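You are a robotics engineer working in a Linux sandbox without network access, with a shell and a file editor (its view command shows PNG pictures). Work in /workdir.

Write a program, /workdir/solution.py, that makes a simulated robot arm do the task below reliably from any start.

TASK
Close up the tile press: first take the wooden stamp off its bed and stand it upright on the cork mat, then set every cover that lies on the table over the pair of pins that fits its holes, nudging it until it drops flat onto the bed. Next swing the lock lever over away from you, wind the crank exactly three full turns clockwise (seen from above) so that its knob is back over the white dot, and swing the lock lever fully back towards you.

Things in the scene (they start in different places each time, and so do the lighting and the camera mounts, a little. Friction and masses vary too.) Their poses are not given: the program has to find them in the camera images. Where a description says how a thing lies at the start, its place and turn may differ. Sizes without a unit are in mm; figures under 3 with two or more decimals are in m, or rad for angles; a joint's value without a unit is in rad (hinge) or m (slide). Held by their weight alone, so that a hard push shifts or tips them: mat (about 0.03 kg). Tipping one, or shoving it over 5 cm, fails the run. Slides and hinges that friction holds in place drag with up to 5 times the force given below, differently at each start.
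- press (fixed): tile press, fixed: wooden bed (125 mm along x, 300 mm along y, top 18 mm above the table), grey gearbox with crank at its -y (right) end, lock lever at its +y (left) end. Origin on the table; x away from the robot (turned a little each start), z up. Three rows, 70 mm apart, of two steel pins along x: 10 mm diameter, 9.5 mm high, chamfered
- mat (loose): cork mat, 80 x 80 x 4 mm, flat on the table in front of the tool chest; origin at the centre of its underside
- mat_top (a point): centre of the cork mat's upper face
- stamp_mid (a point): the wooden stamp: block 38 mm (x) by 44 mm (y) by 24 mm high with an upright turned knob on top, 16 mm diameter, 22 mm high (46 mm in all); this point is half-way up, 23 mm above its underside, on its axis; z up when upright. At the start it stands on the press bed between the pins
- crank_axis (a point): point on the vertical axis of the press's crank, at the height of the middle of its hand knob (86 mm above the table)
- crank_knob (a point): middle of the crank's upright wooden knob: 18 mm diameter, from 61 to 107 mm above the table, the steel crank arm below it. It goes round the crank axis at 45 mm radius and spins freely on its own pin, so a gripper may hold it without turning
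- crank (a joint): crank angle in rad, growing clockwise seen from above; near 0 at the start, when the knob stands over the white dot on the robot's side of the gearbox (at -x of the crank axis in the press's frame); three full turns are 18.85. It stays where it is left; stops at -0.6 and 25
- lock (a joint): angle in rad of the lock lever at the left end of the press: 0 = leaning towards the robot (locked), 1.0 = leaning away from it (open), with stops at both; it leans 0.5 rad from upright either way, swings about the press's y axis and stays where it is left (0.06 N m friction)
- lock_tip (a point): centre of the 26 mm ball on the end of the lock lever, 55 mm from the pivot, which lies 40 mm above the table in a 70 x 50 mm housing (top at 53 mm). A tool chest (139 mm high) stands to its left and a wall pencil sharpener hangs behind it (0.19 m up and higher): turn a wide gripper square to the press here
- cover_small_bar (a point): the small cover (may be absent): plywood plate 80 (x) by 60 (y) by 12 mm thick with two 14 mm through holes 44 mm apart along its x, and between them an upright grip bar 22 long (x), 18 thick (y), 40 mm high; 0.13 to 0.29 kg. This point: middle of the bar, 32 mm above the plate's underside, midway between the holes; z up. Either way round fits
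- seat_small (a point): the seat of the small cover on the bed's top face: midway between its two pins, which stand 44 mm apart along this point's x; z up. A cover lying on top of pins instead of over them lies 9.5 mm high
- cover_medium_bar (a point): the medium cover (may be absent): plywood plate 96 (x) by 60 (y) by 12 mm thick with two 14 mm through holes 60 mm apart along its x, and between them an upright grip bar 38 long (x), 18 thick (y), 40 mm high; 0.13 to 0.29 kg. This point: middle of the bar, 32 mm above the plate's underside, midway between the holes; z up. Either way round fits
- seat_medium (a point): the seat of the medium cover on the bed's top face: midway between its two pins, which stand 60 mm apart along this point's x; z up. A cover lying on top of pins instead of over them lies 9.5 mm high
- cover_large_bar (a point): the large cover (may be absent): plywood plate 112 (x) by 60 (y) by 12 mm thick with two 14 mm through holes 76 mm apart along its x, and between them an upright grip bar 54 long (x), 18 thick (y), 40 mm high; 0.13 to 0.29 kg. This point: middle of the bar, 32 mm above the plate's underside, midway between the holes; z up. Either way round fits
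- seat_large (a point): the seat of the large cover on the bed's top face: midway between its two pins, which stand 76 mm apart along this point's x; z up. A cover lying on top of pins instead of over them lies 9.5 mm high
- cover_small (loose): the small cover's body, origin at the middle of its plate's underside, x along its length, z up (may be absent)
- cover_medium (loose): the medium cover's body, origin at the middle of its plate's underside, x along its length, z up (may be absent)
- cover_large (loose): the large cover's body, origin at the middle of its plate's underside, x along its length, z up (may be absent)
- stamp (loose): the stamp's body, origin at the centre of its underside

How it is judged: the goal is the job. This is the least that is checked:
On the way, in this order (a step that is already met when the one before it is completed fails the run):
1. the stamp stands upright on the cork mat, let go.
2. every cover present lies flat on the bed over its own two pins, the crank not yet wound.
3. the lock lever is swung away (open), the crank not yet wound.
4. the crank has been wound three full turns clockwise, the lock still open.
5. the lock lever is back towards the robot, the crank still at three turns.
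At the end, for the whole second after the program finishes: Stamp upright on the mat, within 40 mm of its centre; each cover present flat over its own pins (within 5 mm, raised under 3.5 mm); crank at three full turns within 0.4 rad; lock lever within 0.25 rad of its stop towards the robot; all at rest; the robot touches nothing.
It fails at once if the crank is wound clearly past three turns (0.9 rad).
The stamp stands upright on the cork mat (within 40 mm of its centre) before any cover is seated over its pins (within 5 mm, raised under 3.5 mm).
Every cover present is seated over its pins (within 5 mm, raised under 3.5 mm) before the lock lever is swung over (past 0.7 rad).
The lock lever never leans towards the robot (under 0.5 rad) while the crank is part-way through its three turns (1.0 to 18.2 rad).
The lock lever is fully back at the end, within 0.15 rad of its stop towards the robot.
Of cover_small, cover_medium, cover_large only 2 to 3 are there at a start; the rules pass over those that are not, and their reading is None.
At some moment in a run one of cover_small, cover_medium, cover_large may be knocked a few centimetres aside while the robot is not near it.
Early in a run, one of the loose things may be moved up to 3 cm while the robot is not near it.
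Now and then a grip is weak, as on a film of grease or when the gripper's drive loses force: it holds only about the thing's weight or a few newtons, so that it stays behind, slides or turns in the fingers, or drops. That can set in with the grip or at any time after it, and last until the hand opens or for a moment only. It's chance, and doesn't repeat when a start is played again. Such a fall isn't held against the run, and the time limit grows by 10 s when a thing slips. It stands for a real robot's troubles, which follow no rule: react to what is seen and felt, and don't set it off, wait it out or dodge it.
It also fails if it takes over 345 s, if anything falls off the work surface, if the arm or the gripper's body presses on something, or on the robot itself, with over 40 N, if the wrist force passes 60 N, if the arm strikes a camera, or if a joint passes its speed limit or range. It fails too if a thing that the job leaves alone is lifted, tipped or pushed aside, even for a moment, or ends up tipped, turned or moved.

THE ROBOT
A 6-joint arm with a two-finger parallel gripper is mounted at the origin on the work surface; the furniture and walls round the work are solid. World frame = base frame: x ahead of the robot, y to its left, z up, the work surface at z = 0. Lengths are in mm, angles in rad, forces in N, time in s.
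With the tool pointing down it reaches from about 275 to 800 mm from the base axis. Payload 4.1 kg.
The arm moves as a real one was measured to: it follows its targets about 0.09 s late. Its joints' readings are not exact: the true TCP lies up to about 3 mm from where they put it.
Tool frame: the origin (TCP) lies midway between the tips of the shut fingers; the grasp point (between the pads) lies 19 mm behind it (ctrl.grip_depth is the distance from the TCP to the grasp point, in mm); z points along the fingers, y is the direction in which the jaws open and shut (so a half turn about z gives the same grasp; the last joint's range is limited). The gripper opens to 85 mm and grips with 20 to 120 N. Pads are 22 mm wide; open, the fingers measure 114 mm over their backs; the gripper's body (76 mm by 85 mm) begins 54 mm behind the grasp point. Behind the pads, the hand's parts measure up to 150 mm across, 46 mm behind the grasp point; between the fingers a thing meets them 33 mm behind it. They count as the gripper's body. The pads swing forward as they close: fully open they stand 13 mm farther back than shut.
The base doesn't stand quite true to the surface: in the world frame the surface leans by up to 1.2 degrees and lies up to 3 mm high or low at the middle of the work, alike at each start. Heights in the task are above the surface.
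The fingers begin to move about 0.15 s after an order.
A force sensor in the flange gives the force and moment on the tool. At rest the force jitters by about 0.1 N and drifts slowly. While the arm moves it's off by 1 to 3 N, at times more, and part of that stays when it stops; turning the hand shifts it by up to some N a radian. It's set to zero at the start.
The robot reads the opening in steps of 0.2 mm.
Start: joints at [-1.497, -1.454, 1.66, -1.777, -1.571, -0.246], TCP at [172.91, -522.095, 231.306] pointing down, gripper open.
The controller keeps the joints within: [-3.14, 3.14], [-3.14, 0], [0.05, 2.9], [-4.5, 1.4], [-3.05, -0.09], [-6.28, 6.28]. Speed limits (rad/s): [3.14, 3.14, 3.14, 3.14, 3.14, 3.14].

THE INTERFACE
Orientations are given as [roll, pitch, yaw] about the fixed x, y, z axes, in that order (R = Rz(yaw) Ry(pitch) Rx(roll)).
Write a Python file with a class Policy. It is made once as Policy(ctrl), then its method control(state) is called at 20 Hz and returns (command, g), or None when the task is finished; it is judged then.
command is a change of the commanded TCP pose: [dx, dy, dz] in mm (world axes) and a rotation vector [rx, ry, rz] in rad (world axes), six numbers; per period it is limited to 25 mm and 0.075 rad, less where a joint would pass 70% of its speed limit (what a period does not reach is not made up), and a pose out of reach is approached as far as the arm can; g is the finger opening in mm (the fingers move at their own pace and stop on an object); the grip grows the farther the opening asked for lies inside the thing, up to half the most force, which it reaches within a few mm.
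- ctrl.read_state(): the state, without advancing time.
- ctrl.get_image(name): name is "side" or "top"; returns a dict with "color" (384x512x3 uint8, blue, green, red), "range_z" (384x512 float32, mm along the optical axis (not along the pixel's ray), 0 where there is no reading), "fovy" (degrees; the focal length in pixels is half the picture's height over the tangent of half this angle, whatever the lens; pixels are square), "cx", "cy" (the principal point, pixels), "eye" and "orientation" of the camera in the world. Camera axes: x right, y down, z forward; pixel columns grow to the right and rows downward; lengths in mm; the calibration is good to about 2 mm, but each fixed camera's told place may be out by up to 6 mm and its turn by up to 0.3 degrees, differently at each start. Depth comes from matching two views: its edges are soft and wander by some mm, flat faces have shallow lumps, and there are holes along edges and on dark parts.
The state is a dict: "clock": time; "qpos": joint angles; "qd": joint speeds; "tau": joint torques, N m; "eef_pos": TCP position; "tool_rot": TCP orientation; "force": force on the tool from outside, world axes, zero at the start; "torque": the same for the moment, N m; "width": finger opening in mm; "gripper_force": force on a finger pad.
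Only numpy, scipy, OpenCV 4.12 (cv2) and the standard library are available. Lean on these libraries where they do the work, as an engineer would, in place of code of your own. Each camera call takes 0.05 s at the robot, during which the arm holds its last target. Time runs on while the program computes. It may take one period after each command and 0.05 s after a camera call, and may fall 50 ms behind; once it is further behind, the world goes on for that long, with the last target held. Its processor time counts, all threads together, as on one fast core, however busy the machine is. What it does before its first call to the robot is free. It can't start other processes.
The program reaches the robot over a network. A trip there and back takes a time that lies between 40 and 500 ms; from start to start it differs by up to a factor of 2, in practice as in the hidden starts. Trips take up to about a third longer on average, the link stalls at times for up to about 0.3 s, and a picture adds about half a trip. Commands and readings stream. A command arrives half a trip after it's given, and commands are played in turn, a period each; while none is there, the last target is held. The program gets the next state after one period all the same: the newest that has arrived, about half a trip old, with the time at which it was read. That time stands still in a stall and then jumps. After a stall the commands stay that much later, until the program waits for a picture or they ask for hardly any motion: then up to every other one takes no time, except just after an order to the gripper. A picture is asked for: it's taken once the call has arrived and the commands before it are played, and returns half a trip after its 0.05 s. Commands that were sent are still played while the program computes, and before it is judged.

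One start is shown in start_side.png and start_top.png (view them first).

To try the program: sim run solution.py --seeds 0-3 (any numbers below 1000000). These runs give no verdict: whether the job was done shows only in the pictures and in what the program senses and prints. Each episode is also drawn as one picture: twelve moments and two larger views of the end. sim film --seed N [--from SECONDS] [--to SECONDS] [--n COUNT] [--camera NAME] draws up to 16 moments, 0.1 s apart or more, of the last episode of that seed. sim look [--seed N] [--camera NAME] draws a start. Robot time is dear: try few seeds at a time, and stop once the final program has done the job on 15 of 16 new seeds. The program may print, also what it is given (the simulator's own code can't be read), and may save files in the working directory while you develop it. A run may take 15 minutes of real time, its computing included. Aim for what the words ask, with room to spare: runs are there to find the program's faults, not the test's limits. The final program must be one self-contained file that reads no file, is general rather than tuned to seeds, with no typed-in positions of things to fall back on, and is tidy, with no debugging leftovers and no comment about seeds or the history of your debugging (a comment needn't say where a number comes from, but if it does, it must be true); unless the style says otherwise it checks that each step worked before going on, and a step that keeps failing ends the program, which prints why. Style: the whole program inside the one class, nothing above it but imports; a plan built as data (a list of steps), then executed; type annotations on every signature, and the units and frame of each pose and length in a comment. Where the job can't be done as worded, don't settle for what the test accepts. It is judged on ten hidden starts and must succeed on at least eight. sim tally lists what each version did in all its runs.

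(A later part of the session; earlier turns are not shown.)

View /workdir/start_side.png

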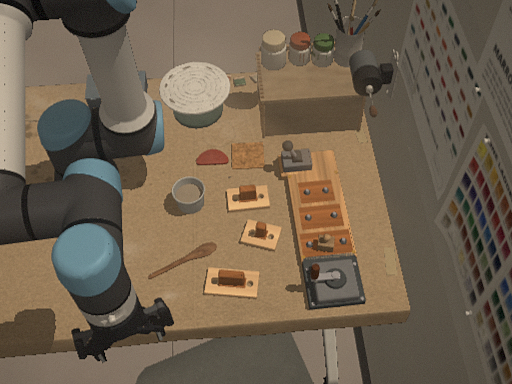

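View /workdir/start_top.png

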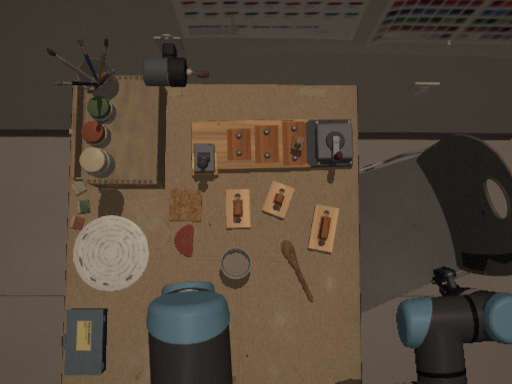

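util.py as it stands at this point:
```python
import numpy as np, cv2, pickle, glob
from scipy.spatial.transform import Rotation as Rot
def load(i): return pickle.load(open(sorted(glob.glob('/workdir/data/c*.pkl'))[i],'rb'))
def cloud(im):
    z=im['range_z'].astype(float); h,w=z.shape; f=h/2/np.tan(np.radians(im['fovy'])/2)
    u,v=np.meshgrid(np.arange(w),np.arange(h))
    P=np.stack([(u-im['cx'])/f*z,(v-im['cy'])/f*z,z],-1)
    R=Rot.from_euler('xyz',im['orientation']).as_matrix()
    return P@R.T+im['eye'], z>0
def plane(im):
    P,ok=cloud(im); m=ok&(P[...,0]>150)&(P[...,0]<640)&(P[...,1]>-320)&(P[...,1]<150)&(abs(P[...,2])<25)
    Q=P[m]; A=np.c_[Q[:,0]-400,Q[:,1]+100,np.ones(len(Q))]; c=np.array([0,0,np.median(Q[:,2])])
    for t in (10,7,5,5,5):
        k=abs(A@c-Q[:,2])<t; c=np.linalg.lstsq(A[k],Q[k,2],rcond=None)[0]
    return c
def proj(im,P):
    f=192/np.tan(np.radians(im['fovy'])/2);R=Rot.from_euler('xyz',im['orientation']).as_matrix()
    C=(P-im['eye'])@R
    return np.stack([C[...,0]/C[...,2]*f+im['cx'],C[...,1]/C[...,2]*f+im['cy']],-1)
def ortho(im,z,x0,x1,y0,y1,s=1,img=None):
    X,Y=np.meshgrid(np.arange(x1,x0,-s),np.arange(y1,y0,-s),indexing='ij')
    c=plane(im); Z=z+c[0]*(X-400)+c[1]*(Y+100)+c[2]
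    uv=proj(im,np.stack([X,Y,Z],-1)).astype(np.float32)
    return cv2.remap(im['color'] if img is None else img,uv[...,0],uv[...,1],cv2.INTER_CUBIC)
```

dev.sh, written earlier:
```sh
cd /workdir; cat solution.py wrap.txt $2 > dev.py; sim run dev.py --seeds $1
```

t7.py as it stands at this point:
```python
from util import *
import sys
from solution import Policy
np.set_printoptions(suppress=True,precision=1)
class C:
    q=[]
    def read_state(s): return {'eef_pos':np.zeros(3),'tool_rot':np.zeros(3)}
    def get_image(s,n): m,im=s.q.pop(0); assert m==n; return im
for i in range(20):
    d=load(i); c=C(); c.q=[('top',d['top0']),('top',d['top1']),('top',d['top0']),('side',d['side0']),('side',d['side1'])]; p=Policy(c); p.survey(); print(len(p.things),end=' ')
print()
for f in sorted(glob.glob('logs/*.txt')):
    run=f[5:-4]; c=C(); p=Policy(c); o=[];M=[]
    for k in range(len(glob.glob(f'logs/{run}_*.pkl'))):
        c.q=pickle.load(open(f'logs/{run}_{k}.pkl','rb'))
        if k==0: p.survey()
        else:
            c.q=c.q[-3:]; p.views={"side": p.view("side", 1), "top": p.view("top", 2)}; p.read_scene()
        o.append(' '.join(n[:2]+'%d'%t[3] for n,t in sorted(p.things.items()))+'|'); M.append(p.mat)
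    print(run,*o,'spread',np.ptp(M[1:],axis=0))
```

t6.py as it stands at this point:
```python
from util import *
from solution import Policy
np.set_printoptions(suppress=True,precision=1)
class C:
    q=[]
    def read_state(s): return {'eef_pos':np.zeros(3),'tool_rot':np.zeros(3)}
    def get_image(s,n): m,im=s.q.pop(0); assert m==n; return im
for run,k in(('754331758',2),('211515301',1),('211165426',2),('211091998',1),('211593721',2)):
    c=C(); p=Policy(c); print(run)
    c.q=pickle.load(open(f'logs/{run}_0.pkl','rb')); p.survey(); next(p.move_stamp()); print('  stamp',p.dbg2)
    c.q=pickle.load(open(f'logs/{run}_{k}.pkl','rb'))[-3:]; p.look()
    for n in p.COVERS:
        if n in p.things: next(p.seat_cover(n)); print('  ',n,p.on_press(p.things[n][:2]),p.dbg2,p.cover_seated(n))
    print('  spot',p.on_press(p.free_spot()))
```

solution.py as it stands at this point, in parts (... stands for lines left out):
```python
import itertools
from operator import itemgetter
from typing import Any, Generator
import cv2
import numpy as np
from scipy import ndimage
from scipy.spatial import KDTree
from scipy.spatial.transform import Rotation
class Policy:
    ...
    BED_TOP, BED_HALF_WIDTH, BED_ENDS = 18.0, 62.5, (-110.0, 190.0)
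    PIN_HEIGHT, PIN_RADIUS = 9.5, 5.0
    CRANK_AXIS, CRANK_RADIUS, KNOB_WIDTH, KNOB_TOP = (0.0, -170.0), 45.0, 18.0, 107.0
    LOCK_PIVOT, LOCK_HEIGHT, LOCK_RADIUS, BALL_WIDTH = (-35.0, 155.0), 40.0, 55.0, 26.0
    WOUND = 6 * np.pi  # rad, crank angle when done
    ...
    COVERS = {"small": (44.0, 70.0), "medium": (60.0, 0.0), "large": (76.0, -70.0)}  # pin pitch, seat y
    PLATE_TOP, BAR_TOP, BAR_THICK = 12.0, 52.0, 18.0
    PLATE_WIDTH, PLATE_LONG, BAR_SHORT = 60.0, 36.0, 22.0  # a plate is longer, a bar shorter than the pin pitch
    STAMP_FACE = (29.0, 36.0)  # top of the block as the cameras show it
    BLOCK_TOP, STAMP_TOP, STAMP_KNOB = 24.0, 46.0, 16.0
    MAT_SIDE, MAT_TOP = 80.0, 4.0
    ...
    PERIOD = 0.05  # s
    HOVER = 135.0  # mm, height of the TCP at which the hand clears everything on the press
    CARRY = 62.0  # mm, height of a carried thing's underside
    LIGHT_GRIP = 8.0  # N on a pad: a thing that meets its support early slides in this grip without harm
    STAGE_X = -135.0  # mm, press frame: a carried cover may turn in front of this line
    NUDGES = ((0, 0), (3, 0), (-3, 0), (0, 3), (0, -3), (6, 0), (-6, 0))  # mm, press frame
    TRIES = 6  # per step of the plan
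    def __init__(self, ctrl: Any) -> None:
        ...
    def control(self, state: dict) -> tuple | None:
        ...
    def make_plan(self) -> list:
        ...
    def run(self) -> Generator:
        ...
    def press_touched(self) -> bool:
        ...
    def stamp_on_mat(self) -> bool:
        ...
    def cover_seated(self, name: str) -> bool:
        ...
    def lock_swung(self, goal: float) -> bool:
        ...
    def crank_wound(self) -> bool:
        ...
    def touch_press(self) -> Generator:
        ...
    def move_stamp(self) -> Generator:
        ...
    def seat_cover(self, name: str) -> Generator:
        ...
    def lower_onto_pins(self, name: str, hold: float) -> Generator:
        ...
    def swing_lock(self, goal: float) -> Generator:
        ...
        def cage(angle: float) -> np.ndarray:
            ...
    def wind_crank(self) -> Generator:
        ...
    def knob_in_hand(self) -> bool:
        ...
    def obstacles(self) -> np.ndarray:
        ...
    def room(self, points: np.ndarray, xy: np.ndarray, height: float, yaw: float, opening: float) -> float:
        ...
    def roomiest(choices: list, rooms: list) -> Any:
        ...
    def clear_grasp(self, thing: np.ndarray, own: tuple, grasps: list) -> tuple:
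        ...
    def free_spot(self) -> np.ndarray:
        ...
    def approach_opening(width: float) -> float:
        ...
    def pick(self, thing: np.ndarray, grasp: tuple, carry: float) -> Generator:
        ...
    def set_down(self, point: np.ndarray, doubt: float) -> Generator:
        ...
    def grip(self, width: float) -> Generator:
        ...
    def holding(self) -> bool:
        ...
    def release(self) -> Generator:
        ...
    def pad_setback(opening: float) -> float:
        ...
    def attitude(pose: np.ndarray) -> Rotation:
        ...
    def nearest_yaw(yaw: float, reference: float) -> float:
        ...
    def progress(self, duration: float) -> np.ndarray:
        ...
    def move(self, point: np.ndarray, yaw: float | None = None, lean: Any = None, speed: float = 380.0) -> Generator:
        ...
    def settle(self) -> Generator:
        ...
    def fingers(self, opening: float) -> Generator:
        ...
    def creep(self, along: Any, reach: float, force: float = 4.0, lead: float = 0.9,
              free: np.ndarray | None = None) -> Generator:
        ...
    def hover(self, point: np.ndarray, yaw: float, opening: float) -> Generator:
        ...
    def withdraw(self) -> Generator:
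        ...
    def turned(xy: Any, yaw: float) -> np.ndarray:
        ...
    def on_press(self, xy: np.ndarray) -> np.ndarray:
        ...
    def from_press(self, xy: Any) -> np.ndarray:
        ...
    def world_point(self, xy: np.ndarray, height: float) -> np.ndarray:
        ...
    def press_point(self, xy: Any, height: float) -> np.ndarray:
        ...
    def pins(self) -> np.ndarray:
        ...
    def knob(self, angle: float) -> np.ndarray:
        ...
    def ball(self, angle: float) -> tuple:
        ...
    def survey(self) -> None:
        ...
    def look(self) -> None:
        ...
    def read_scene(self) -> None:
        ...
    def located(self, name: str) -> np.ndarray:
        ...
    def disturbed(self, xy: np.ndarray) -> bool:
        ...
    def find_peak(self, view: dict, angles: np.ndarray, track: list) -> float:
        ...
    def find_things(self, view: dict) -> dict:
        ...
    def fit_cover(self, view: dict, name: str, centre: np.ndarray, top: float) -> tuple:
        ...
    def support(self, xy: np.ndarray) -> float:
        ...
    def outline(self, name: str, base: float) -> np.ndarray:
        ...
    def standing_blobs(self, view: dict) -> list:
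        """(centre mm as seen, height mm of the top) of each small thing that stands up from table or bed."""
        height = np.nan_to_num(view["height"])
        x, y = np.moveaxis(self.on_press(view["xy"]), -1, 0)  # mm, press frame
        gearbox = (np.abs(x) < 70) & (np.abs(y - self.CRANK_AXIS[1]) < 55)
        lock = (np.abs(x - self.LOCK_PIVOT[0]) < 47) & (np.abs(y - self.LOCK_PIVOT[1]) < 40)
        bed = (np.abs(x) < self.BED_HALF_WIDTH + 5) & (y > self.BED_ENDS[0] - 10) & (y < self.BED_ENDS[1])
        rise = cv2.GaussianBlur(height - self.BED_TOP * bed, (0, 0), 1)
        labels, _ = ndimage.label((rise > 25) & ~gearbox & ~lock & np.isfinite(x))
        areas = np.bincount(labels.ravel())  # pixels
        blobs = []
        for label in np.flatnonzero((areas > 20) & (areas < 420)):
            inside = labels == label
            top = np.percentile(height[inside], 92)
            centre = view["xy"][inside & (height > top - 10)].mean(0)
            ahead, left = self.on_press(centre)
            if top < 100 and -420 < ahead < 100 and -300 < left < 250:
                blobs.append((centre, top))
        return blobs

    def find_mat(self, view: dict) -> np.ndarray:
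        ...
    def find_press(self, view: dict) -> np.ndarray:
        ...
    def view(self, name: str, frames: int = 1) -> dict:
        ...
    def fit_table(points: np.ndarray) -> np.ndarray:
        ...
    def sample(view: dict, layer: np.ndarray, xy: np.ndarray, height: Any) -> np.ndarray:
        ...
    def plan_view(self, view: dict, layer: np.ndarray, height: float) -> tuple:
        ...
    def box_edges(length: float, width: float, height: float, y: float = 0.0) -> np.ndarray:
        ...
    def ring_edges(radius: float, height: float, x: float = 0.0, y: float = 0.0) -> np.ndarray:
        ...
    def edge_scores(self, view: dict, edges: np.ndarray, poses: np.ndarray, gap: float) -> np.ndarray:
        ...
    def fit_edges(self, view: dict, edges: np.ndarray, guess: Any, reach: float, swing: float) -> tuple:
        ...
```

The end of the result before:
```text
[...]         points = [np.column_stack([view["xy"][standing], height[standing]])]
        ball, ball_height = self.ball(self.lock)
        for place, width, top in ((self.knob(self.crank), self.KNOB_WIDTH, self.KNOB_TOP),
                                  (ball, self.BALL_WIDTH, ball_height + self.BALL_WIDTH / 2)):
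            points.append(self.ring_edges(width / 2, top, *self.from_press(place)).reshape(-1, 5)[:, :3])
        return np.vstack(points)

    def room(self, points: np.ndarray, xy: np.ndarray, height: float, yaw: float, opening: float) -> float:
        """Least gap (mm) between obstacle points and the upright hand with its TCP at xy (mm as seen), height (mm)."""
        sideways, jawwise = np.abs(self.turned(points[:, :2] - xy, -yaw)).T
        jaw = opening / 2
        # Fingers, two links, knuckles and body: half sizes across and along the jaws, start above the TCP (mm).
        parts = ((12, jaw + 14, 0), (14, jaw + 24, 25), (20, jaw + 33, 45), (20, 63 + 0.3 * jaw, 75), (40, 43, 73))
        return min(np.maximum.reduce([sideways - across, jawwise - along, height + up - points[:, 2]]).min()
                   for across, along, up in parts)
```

```bash
cd /workdir; sed -i 's/(rise > 25)/(rise > 22)/; s/(areas > 20) & (areas < 420)/(areas > 18) \& (areas < 620)/' solution.py
cat > t9.py <<'E'
from util import *
import solution
from solution import Policy
from scipy import ndimage
class C:
    q=[]
    def read_state(s): return {'eef_pos':np.zeros(3),'tool_rot':np.zeros(3)}
    def get_image(s,n): m,im=s.q.pop(0); assert m==n; return im
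L=ndimage.label; last={}
def lab(m): r=L(m); last['l']=r[0]; return r
solution.ndimage.label=lab
A={}
def rec(p):
    v=p.views['top']
    for n,t in p.things.items():
        d=np.nan_to_num(np.linalg.norm(v['xy']-t[:2],axis=2),nan=99); l=last['l'][d<8].max(); A.setdefault(n,[]).append(int((last['l']==l).sum()))
def first(p):
    p.views={"top":p.view("top",3),"side":p.view("side",2)}; p.press=p.find_press(p.views['top']); p.read_scene(); p.present=set(p.things)
for i in range(20):
    d=load(i); c=C(); c.q=[('top',d['top0']),('top',d['top1']),('top',d['top0']),('side',d['side0']),('side',d['side1'])]; p=Policy(c); first(p); rec(p); print(len(p.things),end=' ')
for f in sorted(glob.glob('logs/*.txt')):
    run=f[5:-4]; c=C(); p=Policy(c)
    if run=='872138965': continue
    for k in range(len(glob.glob(f'logs/{run}_*.pkl'))):
        c.q=pickle.load(open(f'logs/{run}_{k}.pkl','rb'))
        if k==0: first(p)
        else: c.q=c.q[-3:]; p.views={"side": p.view("side", 1), "top": p.view("top", 2)}; p.read_scene()
        rec(p)
        if set(p.things)!=p.present: print('miss',run,k)
print({n:(min(a),int(np.median(a)),max(a)) for n,a in A.items()})
E
python3 t9.py; sim run solution.py --seeds 100-103
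```

```text
3 4 3 3 4 3 4 3 4 4 3 4 4 4 3 3 3 3 3 3 miss 754331758 1
{'medium': (124, 155, 202), 'large': (194, 239, 390), 'stamp': (46, 93, 138), 'small': (70, 92, 258)}
seed 100: ran (222.62 s, 2.98 s of it while the program computed)
  peaks (forces smoothed over 0.04 s; joint_speed as a share of its limit): {'wrist_N': 30.31, 'joint_speed': 0.53}
  printed:
     23.1 s  locate the press by touch: carried out
     46.7 s  stand the stamp on the mat: carried out
     71.1 s  seat the small cover: carried out
     94.7 s  seat the medium cover: carried out
    106.5 s  seat the large cover: it stayed behind
    118.1 s  seat the large cover: it stayed behind
    141.3 s  seat the large cover: carried out
    156.8 s  open the lock: carried out
    203.1 s  wind the crank: carried out
    217.2 s  close the lock: carried out
    219.2 s  every step is checked and done
seed 101: ran (192.82 s, 1.52 s of it while the program computed)
  peaks (forces smoothed over 0.04 s; joint_speed as a share of its limit): {'wrist_N': 28.2, 'joint_speed': 0.52}
  printed:
     34.4 s  locate the press by touch: carried out
     56.8 s  stand the stamp on the mat: carried out
     82.5 s  seat the small cover: carried out
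    106.9 s  seat the medium cover: carried out
    123.1 s  open the lock: carried out
    172.3 s  wind the crank: carried out
    187.4 s  close the lock: carried out
    189.3 s  every step is checked and done
seed 102: ran (167.19 s, 1.52 s of it while the program computed)
  peaks (forces smoothed over 0.04 s; joint_speed as a share of its limit): {'wrist_N': 28.06, 'joint_speed': 0.52}
  printed:
     22.9 s  locate the press by touch: carried out
     43.3 s  stand the stamp on the mat: carried out
     64.7 s  seat the small cover: carried out
     87.4 s  seat the medium cover: carried out
    101.1 s  open the lock: carried out
    148.6 s  wind the crank: carried out
    162.8 s  close the lock: carried out
    164.7 s  every step is checked and done
seed 103: ran (191.35 s, 1.49 s of it while the program computed)
  peaks (forces smoothed over 0.04 s; joint_speed as a share of its limit): {'wrist_N': 39.33, 'joint_speed': 0.51}
  printed:
     33.4 s  locate the press by touch: carried out
     56.6 s  stand the stamp on the mat: carried out
     82.2 s  seat the small cover: carried out
    105.9 s  seat the large cover: carried out
    121.7 s  open the lock: carried out
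    170.6 s  wind the crank: carried out
    186.1 s  close the lock: carried out
    188.0 s  every step is checked and done
seed 100 drawn, picture: /workdir/pics/film_40_100.png
seed 101 drawn, picture: /workdir/pics/film_40_101.png
seed 102 drawn, picture: /workdir/pics/film_40_102.png
seed 103 drawn, picture: /workdir/pics/film_40_103.png
4 run
```

```bash
cd /workdir; cat > ends.py <<'E'
import sys,glob,cv2,numpy as np
T=[]
for s in sys.argv[1:]:
    f=sorted(glob.glob(f'pics/film_*_{s}.png'))[-1]; im=cv2.imread(f)[675:]
    t=np.hstack([im[110:290,190:440],im[130:380,830:1060][::1][:250]]) if False else None
    a=cv2.resize(im[115:305,195:445],None,fx=2,fy=2,interpolation=cv2.INTER_CUBIC); b=cv2.resize(im[125:378,820:1060],(360,380),interpolation=cv2.INTER_CUBIC)
    t=np.hstack([a,b]); cv2.putText(t,s,(5,20),0,.7,(0,255,255),2); T.append(t)
cv2.imwrite('a.png',np.vstack([np.hstack(T[k:k+2]) for k in range(0,len(T),2)]))
E
python3 ends.py 100 101 102 103; sim film --seed 100 --from 102 --to 119 --n 16
```

View /workdir/a.png

```text
picture: /workdir/pics/part_0_100.png
```

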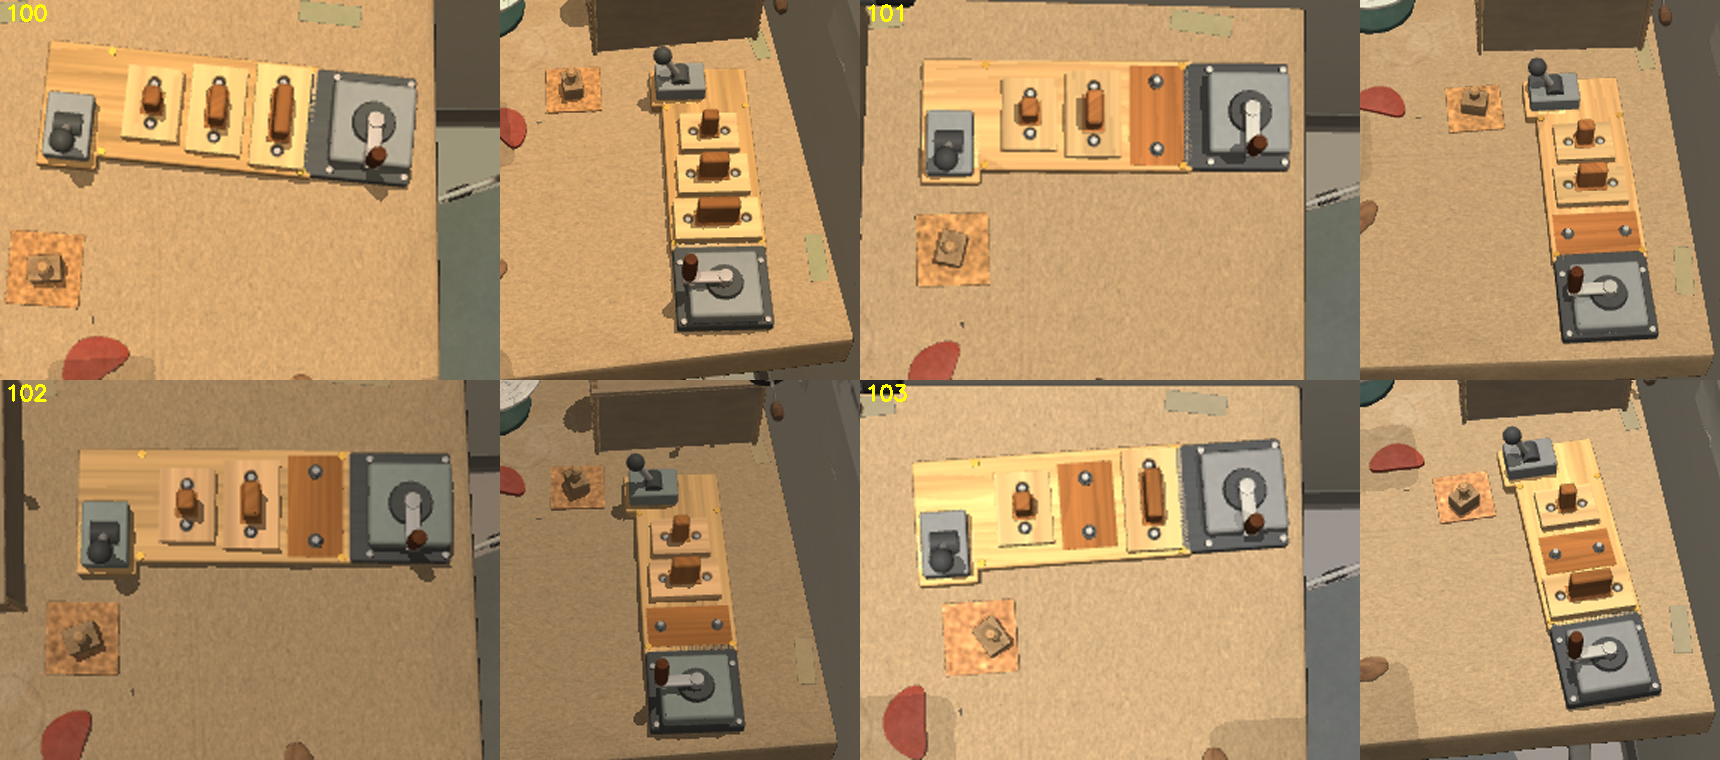

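View /workdir/pics/part_0_100.png

```bash
cd /workdir; sim run solution.py --seeds 104-107; sim run solution.py --seeds 108-111
```

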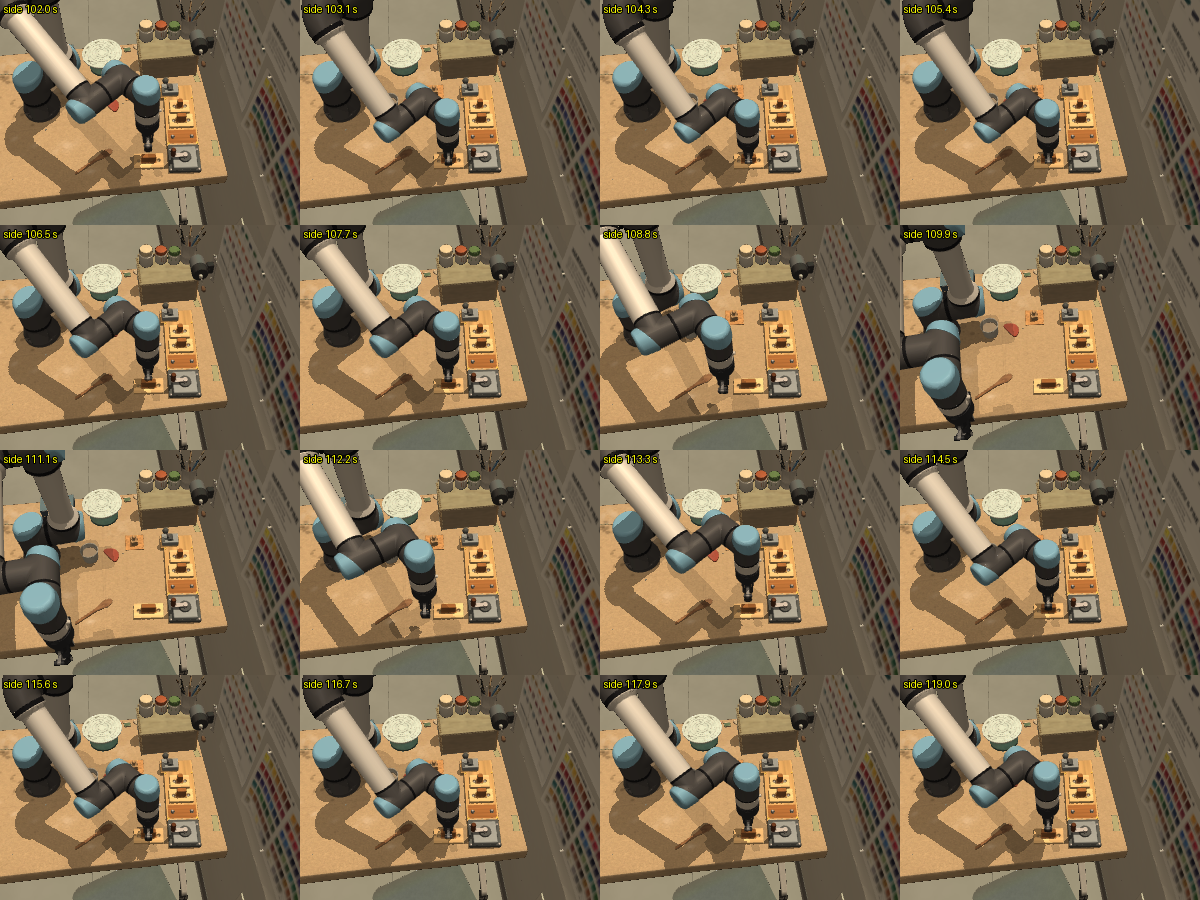

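```text
seed 104: ran (188.42 s, 2.33 s of it while the program computed)
  peaks (forces smoothed over 0.04 s; joint_speed as a share of its limit): {'wrist_N': 28.51, 'joint_speed': 0.6}
  printed:
     22.0 s  locate the press by touch: carried out
     43.6 s  stand the stamp on the mat: carried out
     66.0 s  seat the small cover: carried out
     87.9 s  seat the medium cover: carried out
    109.4 s  seat the large cover: carried out
    123.9 s  open the lock: carried out
    169.3 s  wind the crank: carried out
    183.8 s  close the lock: carried out
    185.8 s  every step is checked and done
seed 105: ran (207.32 s, 2.33 s of it while the program computed)
  peaks (forces smoothed over 0.04 s; joint_speed as a share of its limit): {'wrist_N': 44.26, 'joint_speed': 0.53}
  printed:
     29.5 s  locate the press by touch: carried out
     52.5 s  stand the stamp on the mat: carried out
     77.3 s  seat the small cover: carried out
    101.1 s  seat the medium cover: carried out
    123.7 s  seat the large cover: carried out
    139.2 s  open the lock: carried out
    186.9 s  wind the crank: carried out
    202.2 s  close the lock: carried out
    204.1 s  every step is checked and done
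seed 106: ran (213.41 s, 2.21 s of it while the program computed)
  peaks (forces smoothed over 0.04 s; joint_speed as a share of its limit): {'wrist_N': 36.69, 'joint_speed': 0.54}
  printed:
     27.0 s  locate the press by touch: carried out
     51.5 s  stand the stamp on the mat: carried out
     77.2 s  seat the small cover: carried out
    101.9 s  seat the medium cover: carried out
    127.7 s  seat the large cover: carried out
    143.6 s  open the lock: carried out
    192.8 s  wind the crank: carried out
    207.9 s  close the lock: carried out
    209.8 s  every step is checked and done
seed 107: ran (190.26 s, 1.93 s of it while the program computed)
  peaks (forces smoothed over 0.04 s; joint_speed as a share of its limit): {'wrist_N': 27.34, 'joint_speed': 0.52}
  printed:
     22.3 s  locate the press by touch: carried out
     43.1 s  stand the stamp on the mat: carried out
     65.6 s  seat the small cover: carried out
     87.8 s  seat the medium cover: carried out
    109.1 s  seat the large cover: carried out
    123.0 s  open the lock: carried out
    171.0 s  wind the crank: carried out
    185.5 s  close the lock: carried out
    187.4 s  every step is checked and done
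seed 104 drawn, picture: /workdir/pics/film_44_104.png
seed 105 drawn, picture: /workdir/pics/film_44_105.png
seed 106 drawn, picture: /workdir/pics/film_44_106.png
seed 107 drawn, picture: /workdir/pics/film_44_107.png
4 run
seed 108: ran (202.04 s, 2.83 s of it while the program computed)
  peaks (forces smoothed over 0.04 s; joint_speed as a share of its limit): {'wrist_N': 41.1, 'joint_speed': 0.54}
  printed:
     26.1 s  locate the press by touch: carried out
     46.5 s  stand the stamp on the mat: carried out
     68.9 s  seat the small cover: carried out
     79.5 s  seat the medium cover: it stayed behind
    100.8 s  seat the medium cover: carried out
    122.6 s  seat the large cover: carried out
    137.2 s  open the lock: carried out
    182.8 s  wind the crank: carried out
    197.2 s  close the lock: carried out
    199.1 s  every step is checked and done
seed 109: ran (191.63 s, 2.42 s of it while the program computed)
  peaks (forces smoothed over 0.04 s; joint_speed as a share of its limit): {'wrist_N': 35.48, 'joint_speed': 0.53}
  printed:
     24.3 s  locate the press by touch: carried out
     46.0 s  stand the stamp on the mat: carried out
     68.7 s  seat the small cover: carried out
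     91.6 s  seat the medium cover: carried out
    112.8 s  seat the large cover: carried out
    127.3 s  open the lock: carried out
    172.0 s  wind the crank: carried out
    186.8 s  close the lock: carried out
    188.7 s  every step is checked and done
seed 110: ran (201.79 s, 2.67 s of it while the program computed)
  peaks (forces smoothed over 0.04 s; joint_speed as a share of its limit): {'wrist_N': 37.81, 'joint_speed': 0.53}
  printed:
     25.0 s  locate the press by touch: carried out
     47.4 s  stand the stamp on the mat: carried out
     71.4 s  seat the small cover: carried out
     94.1 s  seat the medium cover: carried out
    117.3 s  seat the large cover: carried out
    132.4 s  open the lock: carried out
    181.2 s  wind the crank: carried out
    196.1 s  close the lock: carried out
    198.4 s  every step is checked and done
seed 111: ran (50.63 s, 1.08 s of it while the program computed)
  peaks (forces smoothed over 0.04 s; joint_speed as a share of its limit): {'wrist_N': 17.89, 'joint_speed': 0.38}
  printed:
     21.0 s  locate the press by touch: carried out
     43.3 s  stand the stamp on the mat: carried out
    Stopped at 46 s: the medium cover is not seen standing upright.
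seed 108 drawn, picture: /workdir/pics/film_48_108.png
seed 109 drawn, picture: /workdir/pics/film_48_109.png
seed 110 drawn, picture: /workdir/pics/film_48_110.png
seed 111 drawn, picture: /workdir/pics/film_48_111.png
4 run
```

View /workdir/pics/film_48_111.png

```bash
cd /workdir; cat solution.py wrap.txt > devA.py; sim run devA.py --seeds 111 > outA.txt & bash dev.sh 105; wait; cat outA.txt
```

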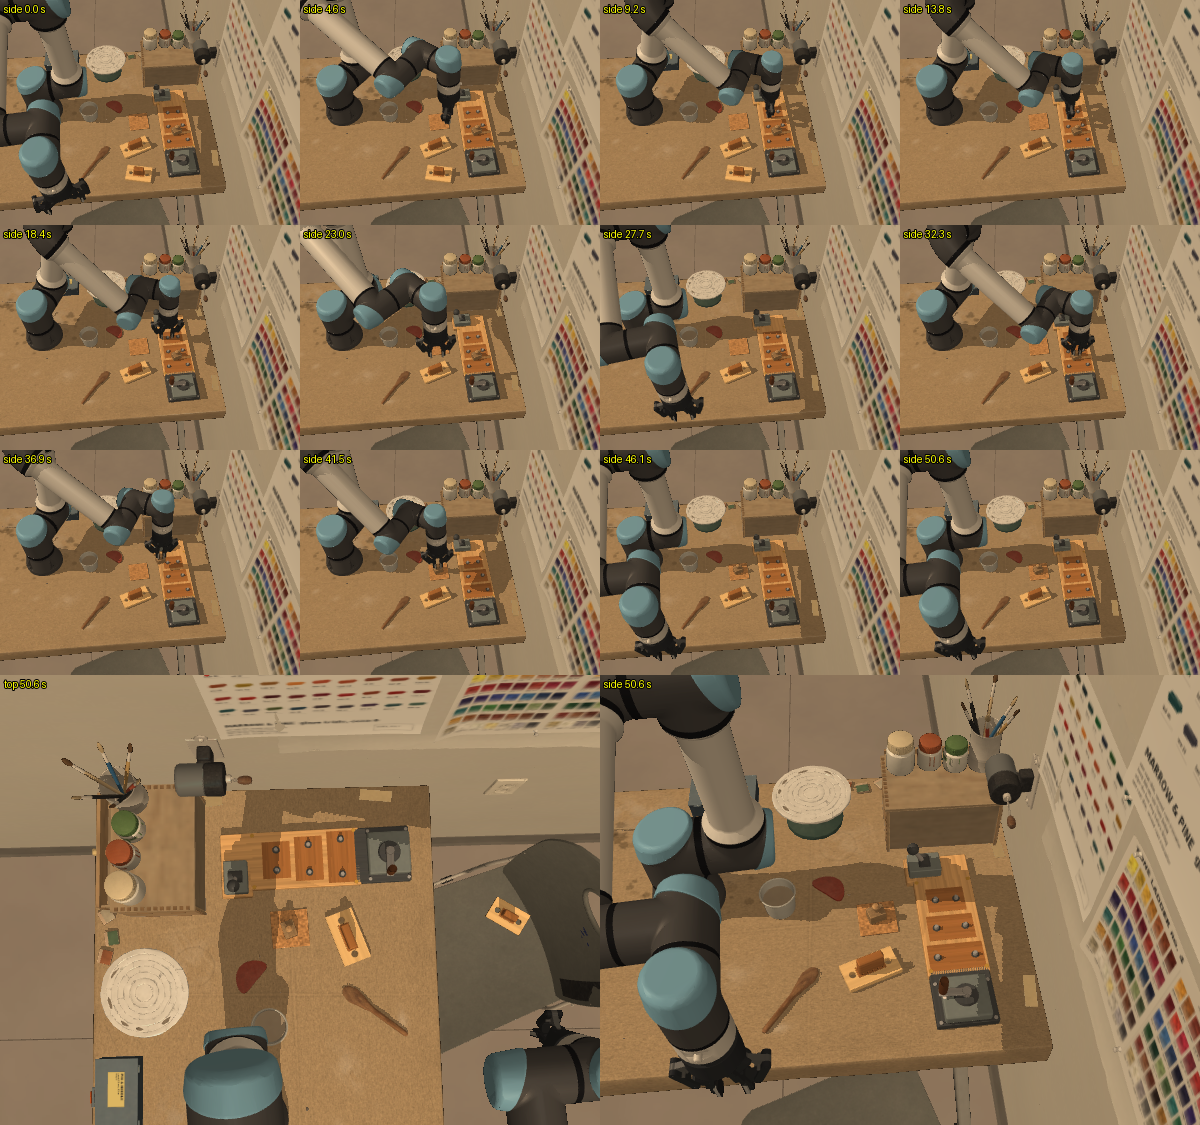

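```text
seed 105: ran (206.95 s, 2.61 s of it while the program computed)
  peaks (forces smoothed over 0.04 s; joint_speed as a share of its limit): {'wrist_N': 36.13, 'joint_speed': 0.53}
  printed:
    log 721144963
         look 0 mat [-164.9  187.5] sma [-219.5 -179.9  -68.8    0. ] lar [-153.5  -63.9  -17.3    0. ] med [-186.7   54.1    7.7    0. ] sta [  2.8 -35.5  64.8  18. ] crank -0.03 lock 0.11
         look 1 mat [-164.9  187.5] sma [-219.6 -179.8  -68.8    0. ] lar [-153.4  -63.9  -17.3    0. ] med [-186.7   54.3    7.7    0. ] sta [ -0.9 -34.3  67.5  18. ] crank -0.02 lock 0.12
         dist False
         creep [ 0  0 -1] 12.46 of 25 t 8.4-15.9 gf 5.7
         creep [ 0. -1.  0.] 12.25 of 22 t 16.2-21.6 gf 2.1
         creep [-1.  0.  0.] 12.14 of 22 t 24.4-29.6 gf 2.8
         press [ 564.7 -143.7    0. ] shift [-1.9 -7.4] [-4.1 -9.7] dz 1.6 slope [-0.31, 0.5]
     30.1 s  locate the press by touch: carried out
         look 2 mat [-164.9  187.5] sma [-219.5 -179.8  -68.3    0. ] med [-230.5   74.9    7.7    0. ] lar [-153.5  -63.9  -17.3    0. ] sta [ -1.  -34.3  67.5  18. ] crank -0.02 lock 0.09
         grasp  -> (16.0, 27.0)
         dist False
         grip 16.0 True light 14.51 w 13.94 gf 18.0 dt 3.6
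         creep [ 0  0 -1] 4.39 of 11 t 49.2-52.2 gf 8.3
     52.9 s  stand the stamp on the mat: carried out
         look 3 mat [-164.9  187.5] sma [-219.6 -179.9  -68.3    0. ] med [-230.3   74.9    7.7    0. ] lar [-153.3  -64.   -17.3    0. ] sta [-164.8  188.3   66.     4. ] crank -0.05 lock 0.10
         grasp  -> (18.0, 24.0)
         dist False
         grip 18.0 True light 17.80 w 17.51 gf 32.3 dt 1.6
         creep [ 0  0 -1] 12.78 of 18.5 t 70.2-76.9 gf 12.3
     77.7 s  seat the small cover: carried out
         look 4 mat [-164.9  187.5] sma [ 1.2 69.1  0.  18. ] med [-230.4   74.9    7.7    0. ] lar [-153.2  -64.   -17.1    0. ] sta [-164.7  188.    65.3    4. ] crank -0.02 lock 0.10
         grasp  -> (18.0, 24.0)
         dist False
         grip 18.0 True light 17.80 w 17.51 gf 32.5 dt 1.5
         creep [ 0  0 -1] 12.12 of 18.5 t 94.8-100.9 gf 11.9
    101.7 s  seat the medium cover: carried out
         look 5 mat [-164.9  187.5] sma [ 1.4 69.3  0.  18. ] med [ 0.1 -0.8 -0.6 18. ] lar [-153.4  -63.9  -17.1    0. ] sta [-164.7  187.9   66.     4. ] crank -0.02 lock 0.12
         grasp  -> (18.0, 24.0)
         dist False
         grip 18.0 True light 17.80 w 17.51 gf 32.4 dt 1.6
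         creep [ 0  0 -1] 12.03 of 18.5 t 117.8-123.5 gf 11.7
    124.3 s  seat the large cover: carried out
         look 6 mat [-164.9  187.5] sma [ 1.2 69.2  0.  18. ] lar [ -0.1 -71.   -0.4  18. ] med [ 0.1 -0.9 -0.6 18. ] sta [-165.8  184.5   64.3    4. ] crank -0.02 lock 0.10
         creep [ 0.9  0.  -0.5] 8.98 of 14 t 133.8-137.7 gf 8.2
    139.6 s  open the lock: carried out
         look 7 mat [-164.9  187.5] sma [ 1.1 69.3  0.  18. ] lar [ -0.1 -70.9  -0.4  18. ] med [ 0.1 -0.9 -0.6 18. ] sta [-164.7  188.    65.5    4. ] crank -0.07 lock 1.00
    186.5 s  wind the crank: carried out
         look 8 mat [-164.9  187.5] sma [ 1.3 69.3  0.  18. ] lar [ -0.  -71.1  -0.4  18. ] med [ 0.2 -0.9 -0.6 18. ] sta [-164.7  187.9   66.     4. ] crank 18.88 lock 0.98
         creep [-0.9 -0.  -0.5] 7.48 of 14 t 195.9-199.8 gf 7.1
    201.8 s  close the lock: carried out
         look 9 mat [-164.9  187.5] sma [ 1.4 69.2  0.  18. ] lar [ -0.  -70.9  -0.4  18. ] med [ 0.1 -1.  -0.6 18. ] sta [-164.7  187.5   64.8    4. ] crank 18.85 lock 0.05
    203.7 s  every step is checked and done
seed 105 drawn, picture: /workdir/pics/film_49_105.png
1 run
seed 111: ran (50.57 s, 0.98 s of it while the program computed)
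  peaks (forces smoothed over 0.04 s; joint_speed as a share of its limit): {'wrist_N': 16.17, 'joint_speed': 0.38}
  printed:
    log 721147387
         look 0 mat [-149.2   49.3] med [-171.2 -192.7  -13.9    0. ] lar [-174.1  -74.9   18.4    0. ] sta [ -2.5 -29.6 -74.9  18. ] crank 0.03 lock 0.04
         look 1 mat [-149.2   49.3] med [-171.1 -192.9  -13.4    0. ] lar [-174.2  -74.9   18.4    0. ] sta [ -2.3 -29.6 -73.7  18. ] crank 0.03 lock 0.00
         dist False
         creep [ 0  0 -1] 10.42 of 25 t 6.4-11.1 gf 3.6
         creep [ 0. -1.  0.] 5.18 of 22 t 11.5-13.6 gf 2.2
         creep [-1. -0.  0.] 12.25 of 22 t 16.3-20.7 gf 2.4
         press [ 548.2 -136.3    0. ] shift [1.8 0.6] [-0.6  5.3] dz 3.7 slope [-0.42, 0.43]
     21.2 s  locate the press by touch: carried out
         look 2 mat [-149.2   49. ] lar [-174.2  -75.1   18.4    0. ] sta [ -2.6 -29.7 -74.9  18. ] crank 0.03 lock 0.05
         look 3 mat [-149.2   49.3] lar [-174.5  -75.1   18.4    0. ] sta [ -2.4 -29.6 -74.9  18. ] crank 0.03 lock 0.04
         look 4 mat [-149.2   49. ] lar [-174.2  -75.    18.4    0. ] sta [ -2.4 -29.6 -74.4  18. ] crank 0.00 lock 0.03
         grasp  -> (16.0, 27.0)
         dist False
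         grip 16.0 True light 14.48 w 13.94 gf 18.2 dt 3.6
         creep [ 0  0 -1] 4.23 of 11 t 40.5-42.6 gf 8.2
     43.3 s  stand the stamp on the mat: carried out
         look 5 mat [-149.2   49.3] lar [-174.3  -75.2   18.4    0. ] sta [-151.6   49.5  -73.4    4. ] crank 0.05 lock 0.01
         look 6 mat [-149.2   49.3] lar [-174.3  -75.    18.4    0. ] sta [-151.4   49.6  -73.7    4. ] crank 0.02 lock 0.04
         look 7 mat [-149.2   49.3] lar [-174.1  -74.8   18.4    0. ] sta [-151.5   49.3  -73.4    4. ] crank 0.05 lock 0.01
    Stopped at 46 s: the medium cover is not seen standing upright.
seed 111 drawn, picture: /workdir/pics/film_50_111.png
1 run
```

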